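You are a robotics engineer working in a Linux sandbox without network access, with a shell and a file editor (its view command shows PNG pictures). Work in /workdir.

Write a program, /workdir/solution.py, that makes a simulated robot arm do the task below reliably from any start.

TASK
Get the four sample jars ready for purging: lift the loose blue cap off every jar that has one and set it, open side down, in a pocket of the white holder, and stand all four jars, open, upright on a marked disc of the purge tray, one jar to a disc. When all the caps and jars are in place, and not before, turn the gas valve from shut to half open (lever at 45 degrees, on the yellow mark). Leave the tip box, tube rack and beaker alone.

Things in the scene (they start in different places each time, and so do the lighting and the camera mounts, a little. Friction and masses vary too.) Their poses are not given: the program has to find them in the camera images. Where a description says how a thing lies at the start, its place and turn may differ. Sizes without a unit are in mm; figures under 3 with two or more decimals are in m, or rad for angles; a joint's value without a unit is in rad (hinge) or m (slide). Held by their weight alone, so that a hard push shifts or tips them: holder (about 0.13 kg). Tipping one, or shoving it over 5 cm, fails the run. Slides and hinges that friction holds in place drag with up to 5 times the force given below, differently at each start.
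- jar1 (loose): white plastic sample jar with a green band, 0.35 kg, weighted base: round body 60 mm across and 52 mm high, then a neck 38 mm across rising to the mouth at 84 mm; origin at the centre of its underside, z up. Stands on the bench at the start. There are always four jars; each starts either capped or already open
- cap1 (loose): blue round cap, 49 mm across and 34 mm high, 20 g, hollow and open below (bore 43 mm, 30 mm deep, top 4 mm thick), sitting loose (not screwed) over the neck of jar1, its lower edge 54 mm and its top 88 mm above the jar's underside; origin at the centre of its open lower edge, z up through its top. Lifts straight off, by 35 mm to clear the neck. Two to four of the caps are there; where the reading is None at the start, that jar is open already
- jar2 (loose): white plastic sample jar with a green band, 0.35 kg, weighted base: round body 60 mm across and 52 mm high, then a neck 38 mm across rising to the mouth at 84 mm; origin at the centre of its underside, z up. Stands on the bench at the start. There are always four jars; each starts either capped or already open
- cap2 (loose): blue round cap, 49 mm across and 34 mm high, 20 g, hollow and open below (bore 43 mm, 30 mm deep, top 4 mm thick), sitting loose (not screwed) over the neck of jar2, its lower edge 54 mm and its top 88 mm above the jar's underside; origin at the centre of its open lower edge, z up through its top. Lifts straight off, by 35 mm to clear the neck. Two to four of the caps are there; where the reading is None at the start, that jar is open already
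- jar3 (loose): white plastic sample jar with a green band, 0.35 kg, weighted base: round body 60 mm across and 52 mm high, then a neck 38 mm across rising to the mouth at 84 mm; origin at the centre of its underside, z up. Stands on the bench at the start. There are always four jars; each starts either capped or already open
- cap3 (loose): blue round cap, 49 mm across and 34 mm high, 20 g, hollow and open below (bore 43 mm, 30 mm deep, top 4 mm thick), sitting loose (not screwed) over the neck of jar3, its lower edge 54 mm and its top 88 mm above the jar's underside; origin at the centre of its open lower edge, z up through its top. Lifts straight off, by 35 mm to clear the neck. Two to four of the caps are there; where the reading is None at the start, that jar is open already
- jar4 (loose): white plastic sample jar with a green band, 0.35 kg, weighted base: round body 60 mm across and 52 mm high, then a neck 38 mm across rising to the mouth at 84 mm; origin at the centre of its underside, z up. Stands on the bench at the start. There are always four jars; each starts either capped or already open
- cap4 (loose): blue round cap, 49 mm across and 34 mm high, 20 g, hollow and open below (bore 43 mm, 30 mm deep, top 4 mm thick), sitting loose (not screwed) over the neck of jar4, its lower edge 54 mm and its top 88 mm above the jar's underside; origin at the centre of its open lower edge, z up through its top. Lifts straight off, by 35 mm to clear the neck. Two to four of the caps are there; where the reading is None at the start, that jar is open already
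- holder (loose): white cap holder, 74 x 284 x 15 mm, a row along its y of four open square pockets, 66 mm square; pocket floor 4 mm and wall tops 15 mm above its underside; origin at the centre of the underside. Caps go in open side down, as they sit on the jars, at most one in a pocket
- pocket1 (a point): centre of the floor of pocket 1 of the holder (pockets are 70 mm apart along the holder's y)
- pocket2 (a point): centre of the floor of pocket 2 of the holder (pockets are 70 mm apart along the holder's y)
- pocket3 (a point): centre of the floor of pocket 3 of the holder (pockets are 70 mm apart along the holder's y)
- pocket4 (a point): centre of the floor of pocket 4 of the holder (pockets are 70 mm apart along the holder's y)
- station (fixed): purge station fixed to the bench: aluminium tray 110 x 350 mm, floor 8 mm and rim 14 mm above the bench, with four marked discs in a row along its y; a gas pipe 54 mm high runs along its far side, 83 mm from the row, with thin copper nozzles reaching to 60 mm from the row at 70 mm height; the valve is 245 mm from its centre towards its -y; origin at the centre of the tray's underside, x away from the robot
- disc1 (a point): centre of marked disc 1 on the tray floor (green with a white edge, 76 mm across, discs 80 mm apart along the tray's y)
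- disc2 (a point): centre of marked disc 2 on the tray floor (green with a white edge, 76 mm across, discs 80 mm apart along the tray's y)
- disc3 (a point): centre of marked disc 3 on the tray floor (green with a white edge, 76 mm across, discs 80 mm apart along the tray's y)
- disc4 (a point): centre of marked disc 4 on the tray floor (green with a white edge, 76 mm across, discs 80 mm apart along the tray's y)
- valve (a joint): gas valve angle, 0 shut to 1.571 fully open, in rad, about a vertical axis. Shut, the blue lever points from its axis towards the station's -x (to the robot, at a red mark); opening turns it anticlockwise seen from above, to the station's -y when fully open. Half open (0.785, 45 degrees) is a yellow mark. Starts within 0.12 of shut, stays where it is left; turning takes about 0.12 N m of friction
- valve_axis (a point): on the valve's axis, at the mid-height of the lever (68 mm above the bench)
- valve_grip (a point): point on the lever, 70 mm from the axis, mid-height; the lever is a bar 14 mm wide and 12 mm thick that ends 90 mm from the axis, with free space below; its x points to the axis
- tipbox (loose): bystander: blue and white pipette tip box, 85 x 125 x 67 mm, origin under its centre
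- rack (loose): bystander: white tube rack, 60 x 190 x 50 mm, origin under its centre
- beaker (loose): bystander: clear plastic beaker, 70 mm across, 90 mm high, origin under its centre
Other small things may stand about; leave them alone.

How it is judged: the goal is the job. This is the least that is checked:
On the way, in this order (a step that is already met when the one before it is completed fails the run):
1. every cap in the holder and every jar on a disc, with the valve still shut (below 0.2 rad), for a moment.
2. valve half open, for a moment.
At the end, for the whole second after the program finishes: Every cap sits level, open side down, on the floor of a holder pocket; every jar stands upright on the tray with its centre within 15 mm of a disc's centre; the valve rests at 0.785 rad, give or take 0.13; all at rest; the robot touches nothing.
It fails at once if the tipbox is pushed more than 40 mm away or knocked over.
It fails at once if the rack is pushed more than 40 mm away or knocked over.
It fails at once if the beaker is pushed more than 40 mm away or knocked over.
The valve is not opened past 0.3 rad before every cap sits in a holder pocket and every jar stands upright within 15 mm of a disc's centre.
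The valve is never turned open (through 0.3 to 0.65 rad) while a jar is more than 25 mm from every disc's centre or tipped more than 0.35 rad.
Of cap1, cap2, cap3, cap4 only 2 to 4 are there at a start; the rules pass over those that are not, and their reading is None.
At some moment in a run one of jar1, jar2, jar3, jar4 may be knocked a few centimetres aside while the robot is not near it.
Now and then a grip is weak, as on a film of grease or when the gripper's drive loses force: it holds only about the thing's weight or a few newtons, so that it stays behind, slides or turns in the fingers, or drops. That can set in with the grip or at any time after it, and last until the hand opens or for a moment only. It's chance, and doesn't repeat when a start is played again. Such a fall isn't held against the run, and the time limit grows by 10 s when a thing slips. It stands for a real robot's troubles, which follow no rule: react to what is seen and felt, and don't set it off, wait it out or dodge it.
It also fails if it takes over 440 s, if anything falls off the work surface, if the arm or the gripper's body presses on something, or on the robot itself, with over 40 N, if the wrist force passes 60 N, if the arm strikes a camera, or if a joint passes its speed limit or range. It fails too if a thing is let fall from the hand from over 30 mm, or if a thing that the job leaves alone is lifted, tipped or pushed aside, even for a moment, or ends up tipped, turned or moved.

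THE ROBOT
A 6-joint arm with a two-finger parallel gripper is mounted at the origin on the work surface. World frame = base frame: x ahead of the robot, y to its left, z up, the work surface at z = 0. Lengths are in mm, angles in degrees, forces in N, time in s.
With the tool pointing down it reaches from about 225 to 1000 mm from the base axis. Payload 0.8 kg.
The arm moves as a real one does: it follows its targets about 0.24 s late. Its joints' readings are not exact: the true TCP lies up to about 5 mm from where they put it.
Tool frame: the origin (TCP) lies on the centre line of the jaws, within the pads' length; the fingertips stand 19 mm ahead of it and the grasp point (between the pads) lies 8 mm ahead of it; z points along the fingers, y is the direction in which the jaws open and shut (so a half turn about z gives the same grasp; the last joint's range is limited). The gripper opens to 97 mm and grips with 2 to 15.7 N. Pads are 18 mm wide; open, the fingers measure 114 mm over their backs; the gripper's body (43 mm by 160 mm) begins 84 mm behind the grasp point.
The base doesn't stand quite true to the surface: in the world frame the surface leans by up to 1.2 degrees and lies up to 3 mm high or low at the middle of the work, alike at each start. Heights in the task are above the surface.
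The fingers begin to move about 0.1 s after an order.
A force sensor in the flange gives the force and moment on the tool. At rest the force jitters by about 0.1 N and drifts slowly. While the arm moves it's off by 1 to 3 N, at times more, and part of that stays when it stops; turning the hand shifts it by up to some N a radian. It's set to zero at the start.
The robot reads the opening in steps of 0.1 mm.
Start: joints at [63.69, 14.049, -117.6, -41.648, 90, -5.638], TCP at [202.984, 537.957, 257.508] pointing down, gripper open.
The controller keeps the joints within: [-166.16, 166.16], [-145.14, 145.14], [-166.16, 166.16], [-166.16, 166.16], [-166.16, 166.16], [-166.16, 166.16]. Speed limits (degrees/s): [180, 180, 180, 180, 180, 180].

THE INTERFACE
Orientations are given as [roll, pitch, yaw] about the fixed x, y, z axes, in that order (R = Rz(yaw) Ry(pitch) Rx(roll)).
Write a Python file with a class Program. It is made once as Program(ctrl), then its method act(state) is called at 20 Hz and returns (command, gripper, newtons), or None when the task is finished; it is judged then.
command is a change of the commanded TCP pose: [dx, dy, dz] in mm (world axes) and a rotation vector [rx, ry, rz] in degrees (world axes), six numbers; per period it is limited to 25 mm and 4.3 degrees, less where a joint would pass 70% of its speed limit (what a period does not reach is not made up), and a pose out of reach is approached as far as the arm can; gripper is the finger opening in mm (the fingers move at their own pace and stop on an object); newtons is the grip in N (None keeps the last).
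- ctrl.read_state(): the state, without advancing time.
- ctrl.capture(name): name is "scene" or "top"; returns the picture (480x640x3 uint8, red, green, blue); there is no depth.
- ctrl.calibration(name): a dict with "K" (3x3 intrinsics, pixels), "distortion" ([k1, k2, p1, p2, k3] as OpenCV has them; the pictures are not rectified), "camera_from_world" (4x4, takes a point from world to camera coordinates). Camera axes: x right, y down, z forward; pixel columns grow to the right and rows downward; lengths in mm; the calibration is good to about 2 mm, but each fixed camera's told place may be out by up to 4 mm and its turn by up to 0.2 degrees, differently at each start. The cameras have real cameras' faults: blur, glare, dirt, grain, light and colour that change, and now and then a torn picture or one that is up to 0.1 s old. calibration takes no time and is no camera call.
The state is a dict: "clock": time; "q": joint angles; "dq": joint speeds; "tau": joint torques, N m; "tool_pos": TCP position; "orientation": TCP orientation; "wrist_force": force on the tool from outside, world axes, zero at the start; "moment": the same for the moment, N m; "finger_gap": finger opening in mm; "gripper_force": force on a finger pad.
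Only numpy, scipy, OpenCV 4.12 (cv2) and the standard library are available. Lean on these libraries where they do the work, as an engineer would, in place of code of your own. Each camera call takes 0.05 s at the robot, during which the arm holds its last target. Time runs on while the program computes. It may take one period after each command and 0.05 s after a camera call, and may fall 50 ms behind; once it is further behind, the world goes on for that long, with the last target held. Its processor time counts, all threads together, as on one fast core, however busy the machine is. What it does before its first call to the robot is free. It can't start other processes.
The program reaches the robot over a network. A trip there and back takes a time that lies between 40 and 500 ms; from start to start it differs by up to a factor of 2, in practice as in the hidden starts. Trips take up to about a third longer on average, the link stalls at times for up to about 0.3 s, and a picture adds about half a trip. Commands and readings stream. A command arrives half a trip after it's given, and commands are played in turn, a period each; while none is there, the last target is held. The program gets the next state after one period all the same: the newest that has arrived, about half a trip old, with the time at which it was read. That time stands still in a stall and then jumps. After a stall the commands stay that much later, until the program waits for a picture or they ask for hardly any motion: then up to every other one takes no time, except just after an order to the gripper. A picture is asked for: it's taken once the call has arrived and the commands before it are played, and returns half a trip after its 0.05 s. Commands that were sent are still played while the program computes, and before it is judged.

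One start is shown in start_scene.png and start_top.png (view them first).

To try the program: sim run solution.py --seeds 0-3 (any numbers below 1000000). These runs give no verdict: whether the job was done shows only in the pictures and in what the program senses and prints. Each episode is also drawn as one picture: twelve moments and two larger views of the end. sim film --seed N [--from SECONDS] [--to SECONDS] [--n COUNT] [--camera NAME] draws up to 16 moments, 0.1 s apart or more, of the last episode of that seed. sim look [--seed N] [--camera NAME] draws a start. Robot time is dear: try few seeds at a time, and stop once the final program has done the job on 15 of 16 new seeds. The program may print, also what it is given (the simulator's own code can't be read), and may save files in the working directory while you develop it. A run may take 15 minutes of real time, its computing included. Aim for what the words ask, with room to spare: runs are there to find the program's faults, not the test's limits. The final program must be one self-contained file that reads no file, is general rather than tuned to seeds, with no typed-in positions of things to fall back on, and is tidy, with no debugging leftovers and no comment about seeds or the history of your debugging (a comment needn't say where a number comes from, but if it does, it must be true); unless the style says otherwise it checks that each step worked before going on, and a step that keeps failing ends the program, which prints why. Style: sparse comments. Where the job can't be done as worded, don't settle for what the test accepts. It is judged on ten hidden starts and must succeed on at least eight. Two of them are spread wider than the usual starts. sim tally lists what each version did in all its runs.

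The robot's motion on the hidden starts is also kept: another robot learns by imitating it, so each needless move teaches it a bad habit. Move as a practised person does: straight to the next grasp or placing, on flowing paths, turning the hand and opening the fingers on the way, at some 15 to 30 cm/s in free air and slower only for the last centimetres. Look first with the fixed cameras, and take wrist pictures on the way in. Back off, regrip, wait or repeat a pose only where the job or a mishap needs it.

View /workdir/start_scene.png

View /workdir/start_top.png

```bash
cd /workdir; ls -la; sim --help; sim run --help; sim film --help; sim look --help; nproc; python3 -V
```

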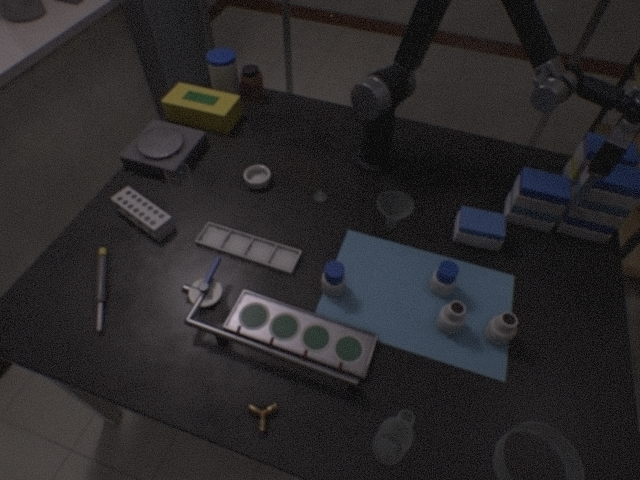

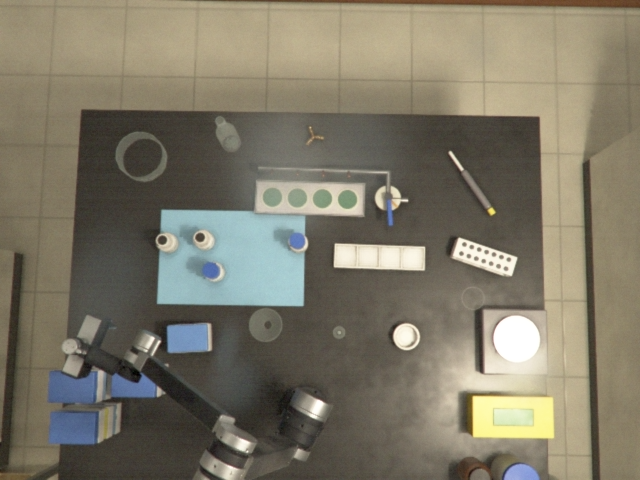

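```text
total 936
drwxr-xr-x  3 agent agent   4096 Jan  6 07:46 .
drwxr-xr-x 23 root  root    4096 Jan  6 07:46 ..
drwxr-xr-x  2 agent agent   4096 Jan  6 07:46 pics
-rw-r--r--  1 agent agent 540879 Jan  1  1970 start_scene.png
-rw-r--r--  1 agent agent 397701 Jan  1  1970 start_top.png
usage: sim [-h] {run,look,film,tally} ...

positional arguments:
  {run,look,film,tally}

options:
  -h, --help            show this help message and exit
usage: sim run [-h] [--seeds SEEDS] [--film] program

positional arguments:
  program

options:
  -h, --help     show this help message and exit
  --seeds SEEDS
  --film
usage: sim film [-h] [--seed SEED] [--from START] [--to STOP] [--n N]
                [--camera CAMERA]

options:
  -h, --help       show this help message and exit
  --seed SEED
  --from START
  --to STOP
  --n N
  --camera CAMERA
usage: sim look [-h] [--seed SEED] [--camera CAMERA]

options:
  -h, --help       show this help message and exit
  --seed SEED
  --camera CAMERA
4
Python 3.13.15
```

```bash
cd /workdir; mkdir -p data; cat > probe.py <<'E'
import numpy as np, cv2, pickle, time, os
class Program:
    def __init__(s, ctrl):
        s.c=ctrl; s.n=0
    def act(s, st):
        c=s.c
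        d={'state':st}
        for n in ('top','scene'):
            d[n]=[c.capture(n) for _ in range(3)]
            d[n+'_cal']=c.calibration(n)
        d['after']=c.read_state()
        k=len([f for f in os.listdir('data') if f.endswith('pkl')])
        pickle.dump(d,open(f'data/p{k:02d}.pkl','wb'))
        print(k, st, d['after']['clock'])
        if k<2: print(d['top_cal'],d['scene_cal'])
        return None
E
time sim run probe.py --seeds 0-3; ls data pics; sim tally
```

```text
seed 0: ran (4.13 s)
  peaks (forces smoothed over 0.04 s; joint_speed as a share of its limit): {'wrist_N': 0.02, 'joint_speed': 0.0}
  printed:
    0 {'clock': 0.0, 'q': array([  63.68983481,   14.08295354, -117.6418461 ,  -41.60580168,
             90.00012548,   -5.63817041]), 'dq': array([ 0.09832706, -0.05591083, -0.21367134, -0.07562412, -0.17784798,
           -0.02774973]), 'tau': array([ 6.27876198e-02, -1.82654371e+01,  8.04705582e+00, -1.55755936e+00,
           -1.04247737e-02,  2.46127132e-02]), 'tool_pos': array([202.77385794, 537.5276133 , 256.72544   ]), 'orientation': array([-1.79988184e+02,  1.18409940e-01,  6.93280173e+01]), 'wrist_force': array([0., 0., 0.]), 'moment': array([-6.17132682e-05, -8.68325400e-04,  5.25259065e-04]), 'gripper_force': 0.0, 'finger_gap': 96.58500000000001} 2.675
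    {'K': array([[614.53333333,   0.        , 326.03333333],
           [  0.        , 614.53333333, 254.43333333],
           [  0.        ,   0.        ,   1.        ]]), 'distortion': array([-0.0057,  0.    ,  0.    ,  0.    ,  0.    ]), 'camera_from_world': array([[-5.91807306e-03, -9.99952510e-01,  7.74306819e-03,
            -5.15456585e+01],
           [-9.94677319e-01,  5.08995097e-03, -1.02913184e-01,
             4.71833759e+02],
           [ 1.02868885e-01, -8.31090205e-03, -9.94660204e-01,
             1.88701553e+03],
           [ 0.00000000e+00,  0.00000000e+00,  0.00000000e+00,
             1.00000000e+00]])} {'K': array([[429.8,   0. , 320.5],
           [  0. , 429.6, 239.9],
           [  0. ,   0. ,   1. ]]), 'distortion': array([-0.028 ,  0.0185,  0.    ,  0.    ,  0.    ]), 'camera_from_world': array([[-3.23903418e-01,  9.46089663e-01, -9.62497209e-04,
             1.83958569e+02],
           [ 7.59524300e-01,  2.59424015e-01, -5.96508187e-01,
            -2.99990395e+02],
           [-5.64100535e-01, -1.93942081e-01, -8.02606414e-01,
             1.39595374e+03],
           [ 0.00000000e+00,  0.00000000e+00,  0.00000000e+00,
             1.00000000e+00]])}
seed 1: ran (4.61 s)
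  peaks (forces smoothed over 0.04 s; joint_speed as a share of its limit): {'wrist_N': 0.02, 'joint_speed': 0.0}
  printed:
    2 {'clock': 0.0, 'q': array([  63.6899548 ,   14.0830635 , -117.64201344,  -41.60592112,
             90.00015937,   -5.63785304]), 'dq': array([-0.04330582,  0.04393047, -0.18346348,  0.001093  ,  0.21627212,
            0.15095844]), 'tau': array([  0.07611755, -18.34604315,   8.07747936,  -1.54843063,
             0.0575016 ,   0.05726741]), 'tool_pos': array([202.77221633, 537.52725091, 256.72332837]), 'orientation': array([-1.79988135e+02,  1.18563774e-01,  6.93278199e+01]), 'wrist_force': array([0., 0., 0.]), 'moment': array([0.01006439, 0.0067092 , 0.00379237]), 'gripper_force': 0.0, 'finger_gap': 96.58500000000001} 3.0833
seed 2: ran (3.97 s)
  peaks (forces smoothed over 0.04 s; joint_speed as a share of its limit): {'wrist_N': 0.02, 'joint_speed': 0.0}
  printed:
    1 {'clock': 0.0, 'q': array([  63.6901163 ,   14.08306761, -117.64193627,  -41.60581287,
             90.00002883,   -5.63775678]), 'dq': array([-0.0688467 , -0.08394432,  0.12167715,  0.08351405,  0.11703091,
           -0.17834962]), 'tau': array([ 6.30084441e-02, -1.84002274e+01,  8.04465361e+00, -1.55878478e+00,
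           -4.84710678e-03, -4.42539585e-02]), 'tool_pos': array([202.77121011, 537.52786425, 256.72361866]), 'orientation': array([-1.79988262e+02,  1.18611629e-01,  6.93278852e+01]), 'wrist_force': array([0., 0., 0.]), 'moment': array([-0.0001545 ,  0.00146214,  0.00110259]), 'gripper_force': 0.0, 'finger_gap': 96.58500000000001} 2.5167
    {'K': array([[614.53333333,   0.        , 326.03333333],
           [  0.        , 614.53333333, 254.43333333],
           [  0.        ,   0.        ,   1.        ]]), 'distortion': array([-0.0057,  0.    ,  0.    ,  0.    ,  0.    ]), 'camera_from_world': array([[ 1.49135874e-02, -9.99596906e-01,  2.41580181e-02,
            -6.15100210e+01],
           [-9.94228200e-01, -1.73920545e-02, -1.05866912e-01,
             4.74418728e+02],
           [ 1.06244395e-01, -2.24397274e-02, -9.94086811e-01,
             1.91101449e+03],
           [ 0.00000000e+00,  0.00000000e+00,  0.00000000e+00,
             1.00000000e+00]])} {'K': array([[429.8,   0. , 320.5],
           [  0. , 429.6, 239.9],
           [  0. ,   0. ,   1. ]]), 'distortion': array([-0.028 ,  0.0185,  0.    ,  0.    ,  0.    ]), 'camera_from_world': array([[-3.23595039e-01,  9.45967319e-01, -2.07865655e-02,
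             2.04294862e+02],
           [ 7.56750722e-01,  2.45555673e-01, -6.05830633e-01,
            -3.09443251e+02],
           [-5.67991721e-01, -2.11774036e-01, -7.95322050e-01,
             1.39888252e+03],
           [ 0.00000000e+00,  0.00000000e+00,  0.00000000e+00,
             1.00000000e+00]])}
seed 3: ran (5.6 s)
  peaks (forces smoothed over 0.04 s; joint_speed as a share of its limit): {'wrist_N': 0.02, 'joint_speed': 0.0}
  printed:
    3 {'clock': 0.0, 'q': array([  63.68999993,   14.08304602, -117.64205611,  -41.60582651,
             90.00032086,   -5.63791626]), 'dq': array([-0.10257625,  0.1101589 ,  0.01384769,  0.12428415, -0.04753222,
           -0.13025239]), 'tau': array([ 1.15603220e-02, -1.84912624e+01,  8.03080531e+00, -1.48982178e+00,
            2.41598023e-02, -8.79033721e-03]), 'tool_pos': array([202.77101186, 537.52705257, 256.72292295]), 'orientation': array([-1.79987963e+02,  1.18667115e-01,  6.93279283e+01]), 'wrist_force': array([0., 0., 0.]), 'moment': array([-0.00792313,  0.00124098,  0.00604   ]), 'gripper_force': 0.0, 'finger_gap': 96.58500000000001} 4.0583
4 run
data:
p00.pkl
p01.pkl
p02.pkl
p03.pkl

pics:
version 1, probe.py: 4 runs, on seeds 0-3; peak wrist force 0 N, highest fall 0 mm, largest shift of a thing to be left alone 0 mm
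The program as it stands hasn't run.

real	0m8.912s
user	0m0.023s
sys	0m0.008s
```

```bash
cd /workdir; sed -i 's/print(k, st, .*/print(k)/; /if k<2/d; s/range(3)/range(2)/' probe.py; sed -i "s#k=len.*#k='%08x'%(int(abs(d['top_cal']['camera_from_world'][0,3])*1e5))#; s#p{k:02d}#q{k}#" probe.py; sim run probe.py --seeds 4-19 | grep -v peaks | tr '\n' ' '; sim look --seed 1; ls pics
cat > view.py <<'E'
import pickle,glob,cv2,numpy as np
fs=sorted(glob.glob('data/*.pkl'))
for cam in('top','scene'):
  for j in range(0,len(fs),6):
    ims=[pickle.load(open(f,'rb'))[cam][0] for f in fs[j:j+6]]
    while len(ims)<6: ims.append(ims[0]*0)
    cv2.imwrite(f'pics/{cam}{j//6}.png',np.vstack([np.hstack(ims[:3]),np.hstack(ims[3:])])[...,::-1])
E
python3 view.py
```

```text
seed 4: ran (3.7 s)   printed:     004154df seed 5: ran (4.13 s)   printed:     00441f07 seed 6: ran (3.39 s)   printed:     0062f335 seed 7: ran (3.97 s)   printed:     00443008 seed 8: ran (4.78 s)   printed:     006dee5c seed 9: ran (4.42 s)   printed:     0037681d seed 10: ran (4.16 s)   printed:     00689a03 seed 11: ran (3.2 s)   printed:     002e9bc9 seed 12: ran (3.95 s)   printed:     00524ed1 seed 13: ran (3.28 s)   printed:     003b99ce seed 14: ran (3.75 s)   printed:     005ffc55 seed 15: ran (4.08 s)   printed:     0036b0e2 seed 16: ran (3.33 s)   printed:     002a8354 seed 17: ran (3.3 s)   printed:     00329383 seed 18: ran (3.8 s)   printed:     00400b24 seed 19: ran (3.82 s)   printed:     00543515 16 run picture: /workdir/pics/look_1.png
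look_1.png
```

View /workdir/pics/top0.png

View /workdir/pics/scene0.png

View /workdir/pics/top1.png

View /workdir/pics/top2.png

View /workdir/pics/look_1.png

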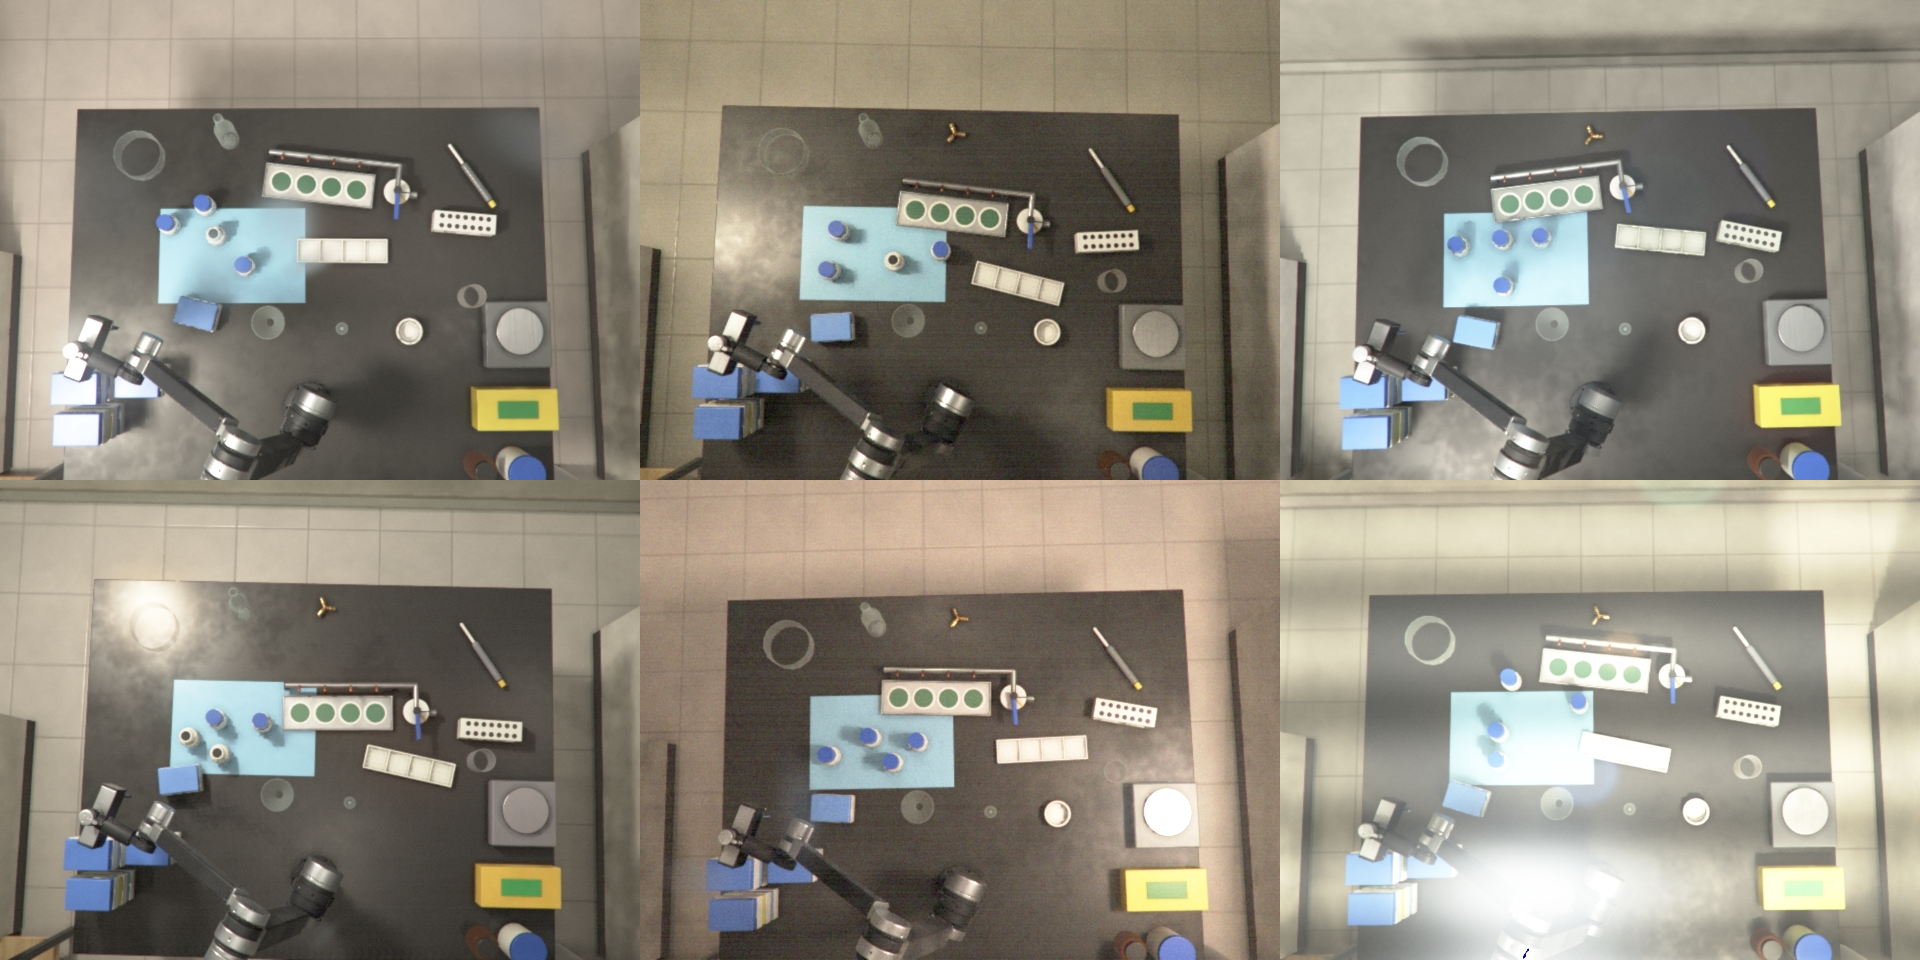

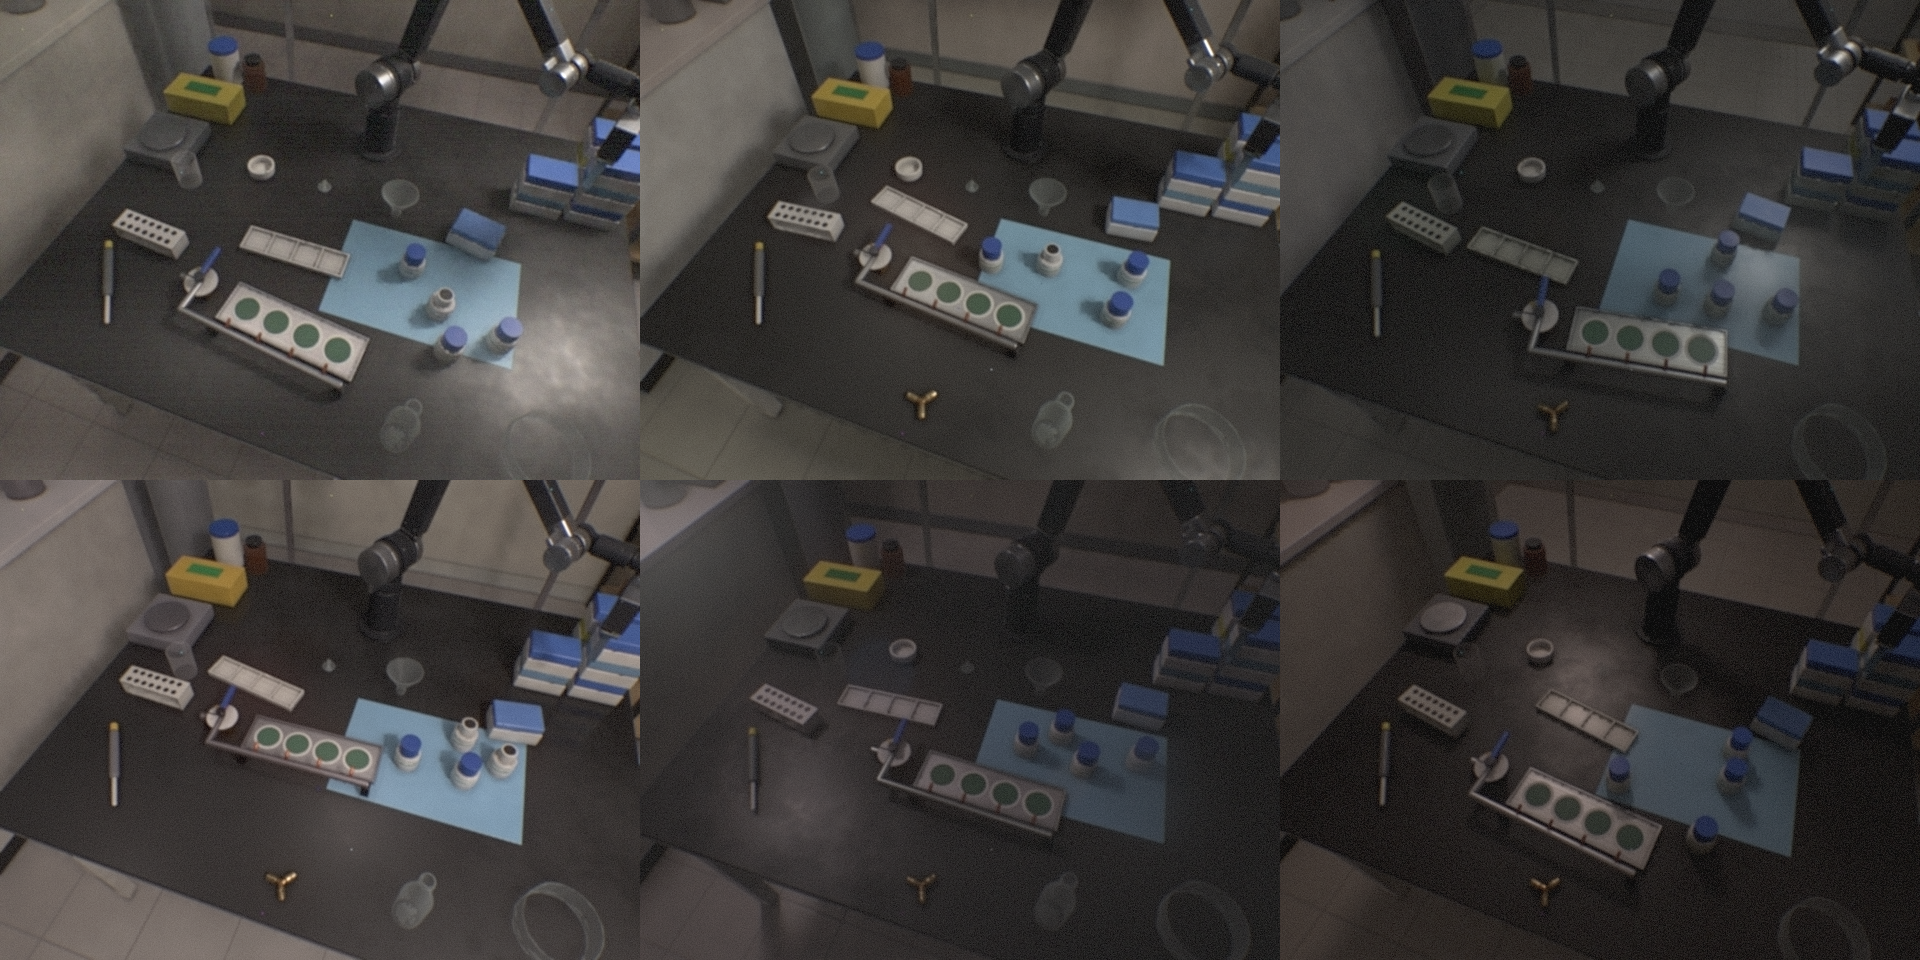

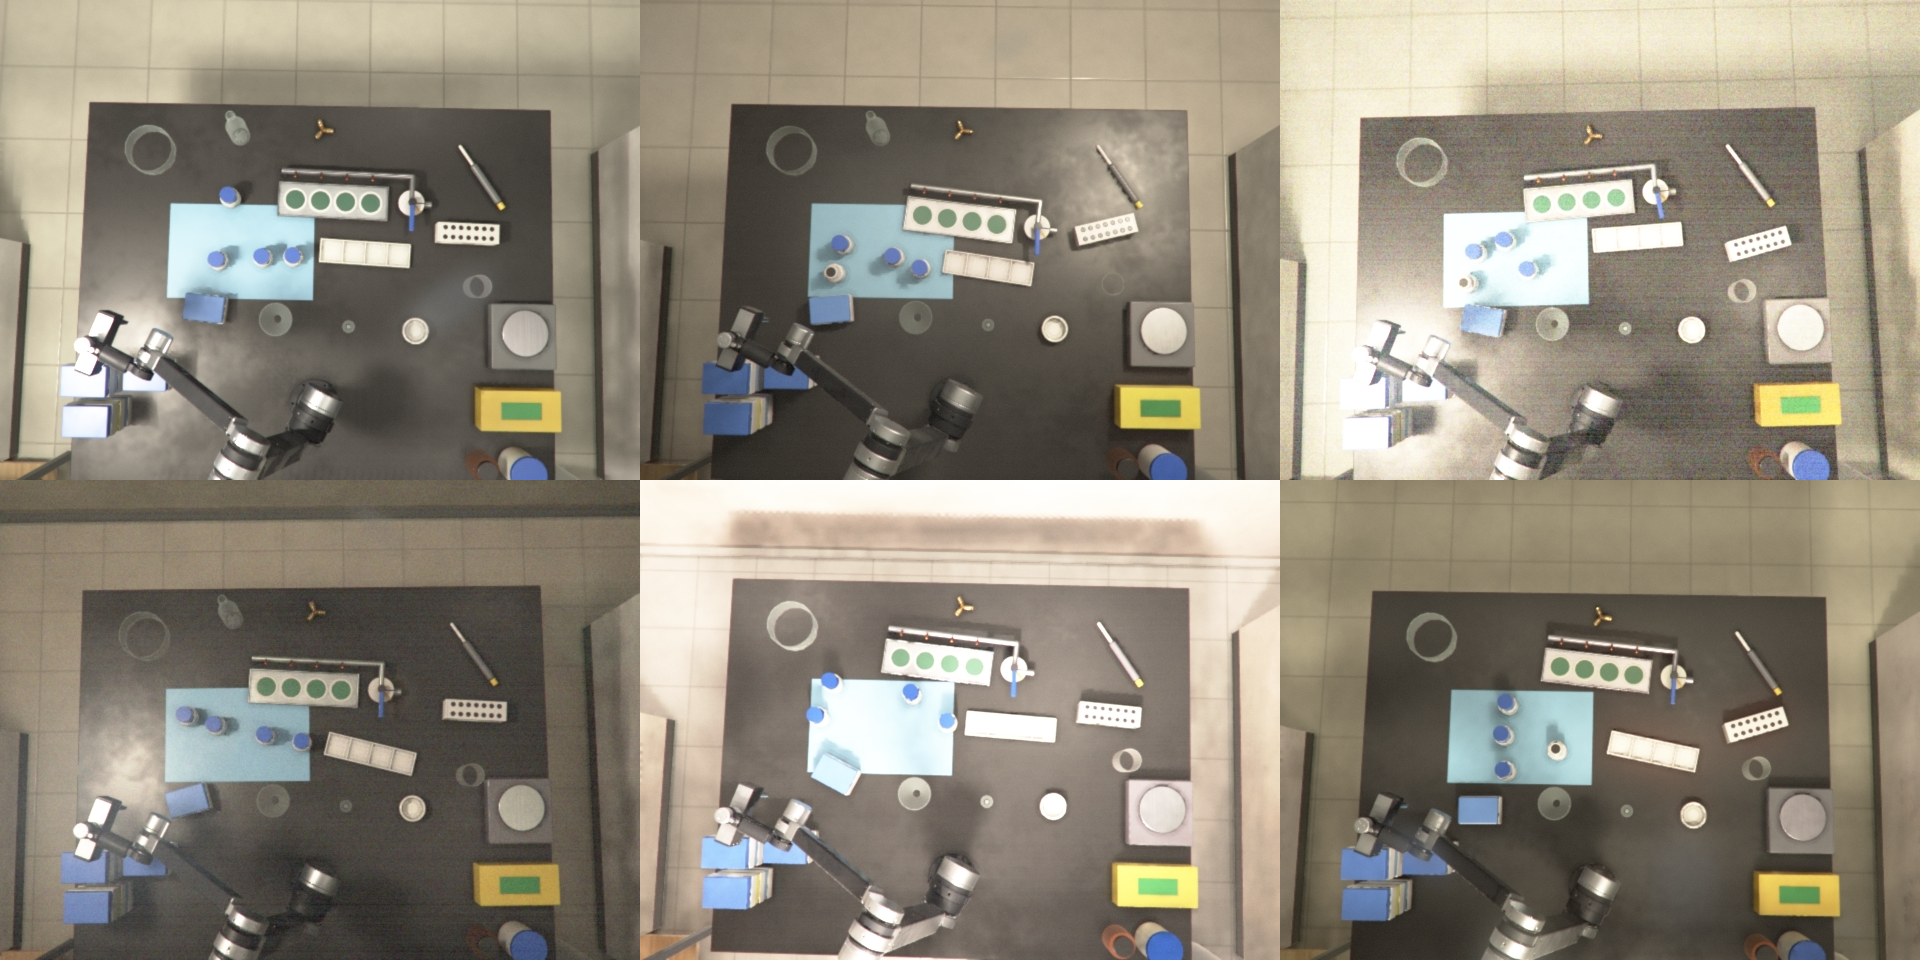

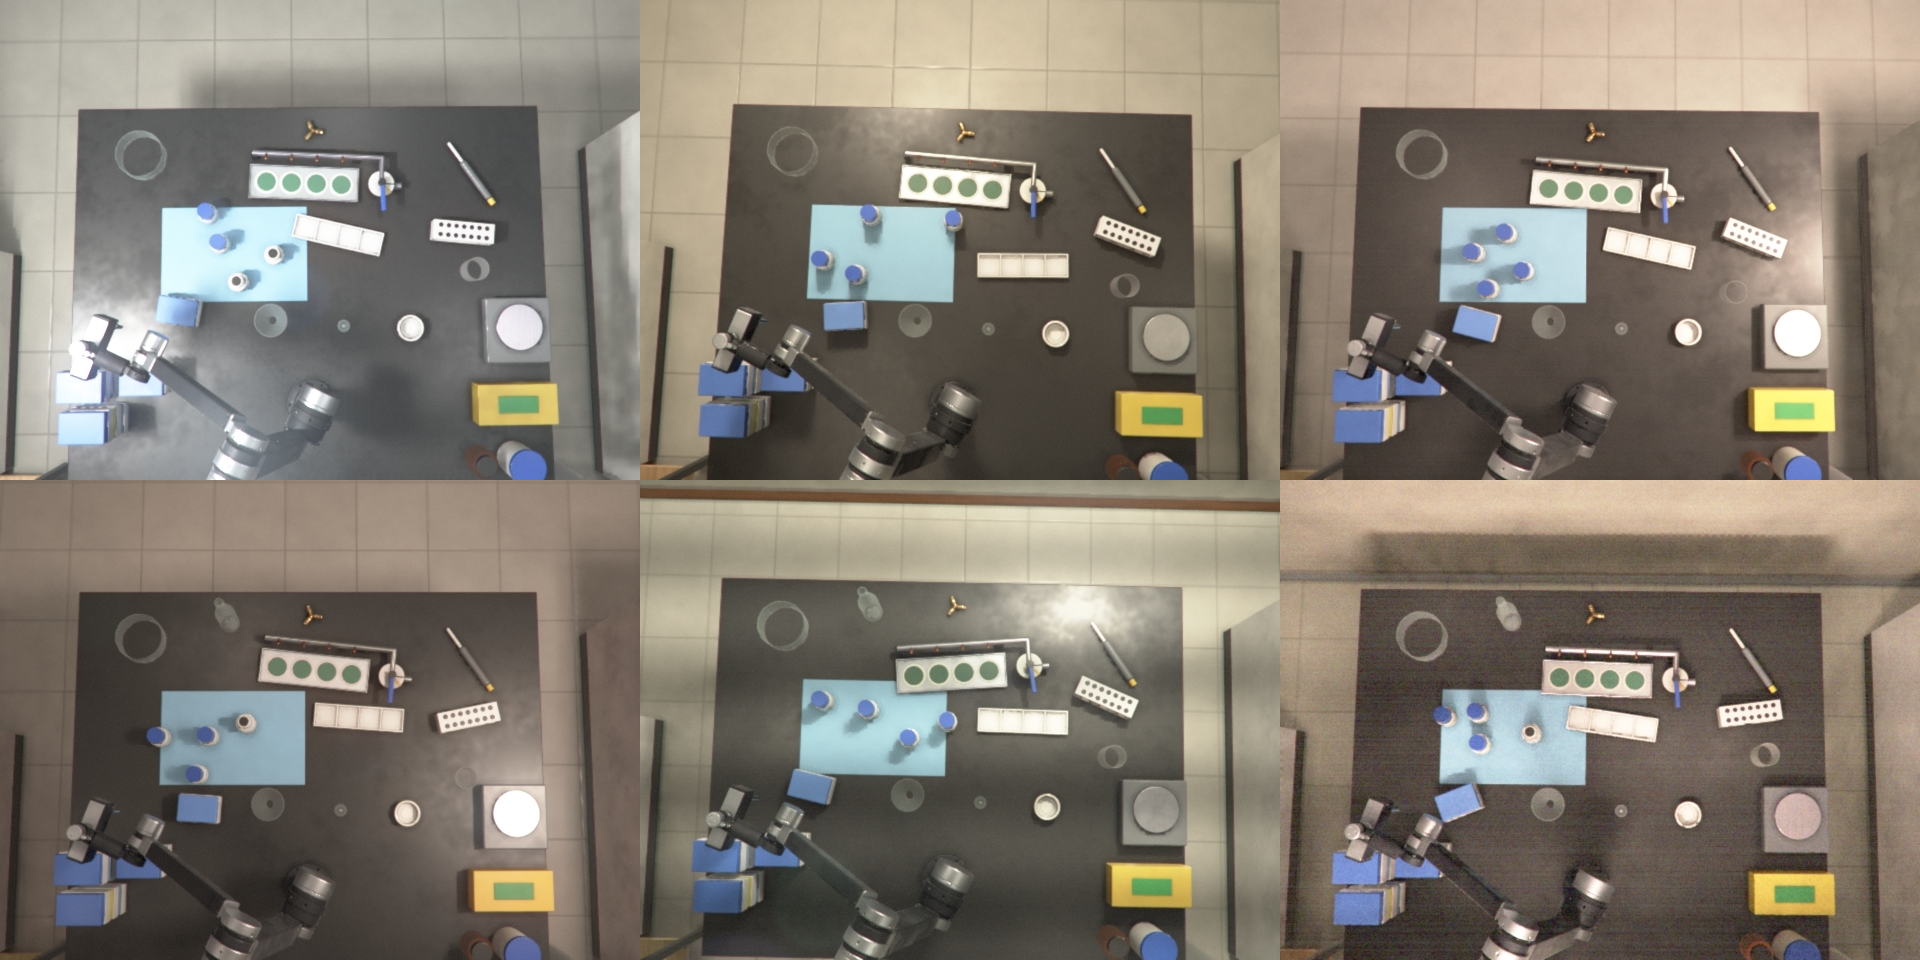

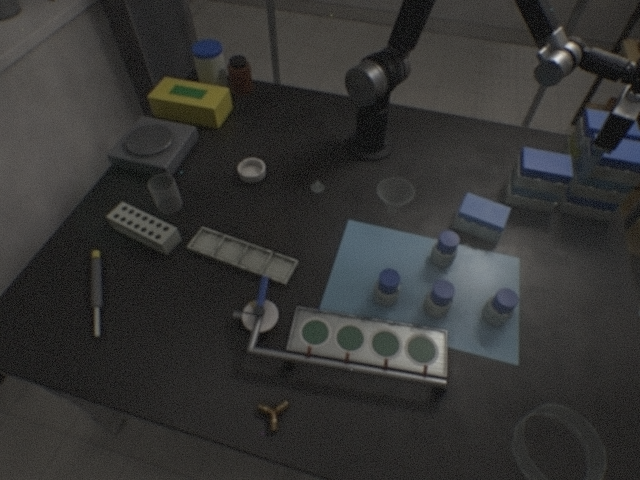

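```bash
cd /workdir; cat > view2.py <<'E'
import pickle,glob,cv2,numpy as np,sys
fs=sorted(glob.glob('data/*.pkl'))
def ortho(img,cal,z,s=1.0):
    xs=np.arange(850,200,-s); ys=np.arange(520,-520,-s)
    X,Y=np.meshgrid(xs,ys,indexing='ij')
    T=cal['camera_from_world']
    P=np.stack([X,Y,X*0+z],-1).reshape(-1,3)
    uv,_=cv2.projectPoints(P,cv2.Rodrigues(T[:3,:3])[0],T[:3,3],cal['K'],cal['distortion'])
    uv=uv.reshape(X.shape+(2,)).astype(np.float32)
    return cv2.remap(img,uv[...,0],uv[...,1],cv2.INTER_CUBIC)
rows=[]
for i in map(int,sys.argv[1:]):
    d=pickle.load(open(fs[i],'rb'))
    a=ortho(d['top'][0],d['top_cal'],8); b=ortho(d['scene'][0],d['scene_cal'],8)
    b=np.clip(b*(230/np.percentile(b,99.5)),0,255).astype(np.uint8)
    rows.append(np.hstack([a,b]))
cv2.imwrite('pics/o.png',np.vstack(rows)[...,::-1])
d=pickle.load(open(fs[0],'rb'))
cv2.imwrite('pics/z.png',np.vstack([cv2.resize(d['top'][0][130:330,140:460],None,fx=4,fy=4,interpolation=cv2.INTER_CUBIC),cv2.resize(d['scene'][0][200:400,170:490],None,fx=4,fy=4,interpolation=cv2.INTER_CUBIC)])[...,::-1])
for c in('top','scene'):
    T=d[c+'_cal']['camera_from_world'];print(-T[:3,:3].T@T[:3,3])
E
python3 view2.py 3 5
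```

View /workdir/pics/o.png

View /workdir/pics/z.png

```text
[ 274.90210318  -38.26202002 1925.89628822]
[1074.89305646  174.51758518  941.63175902]
```

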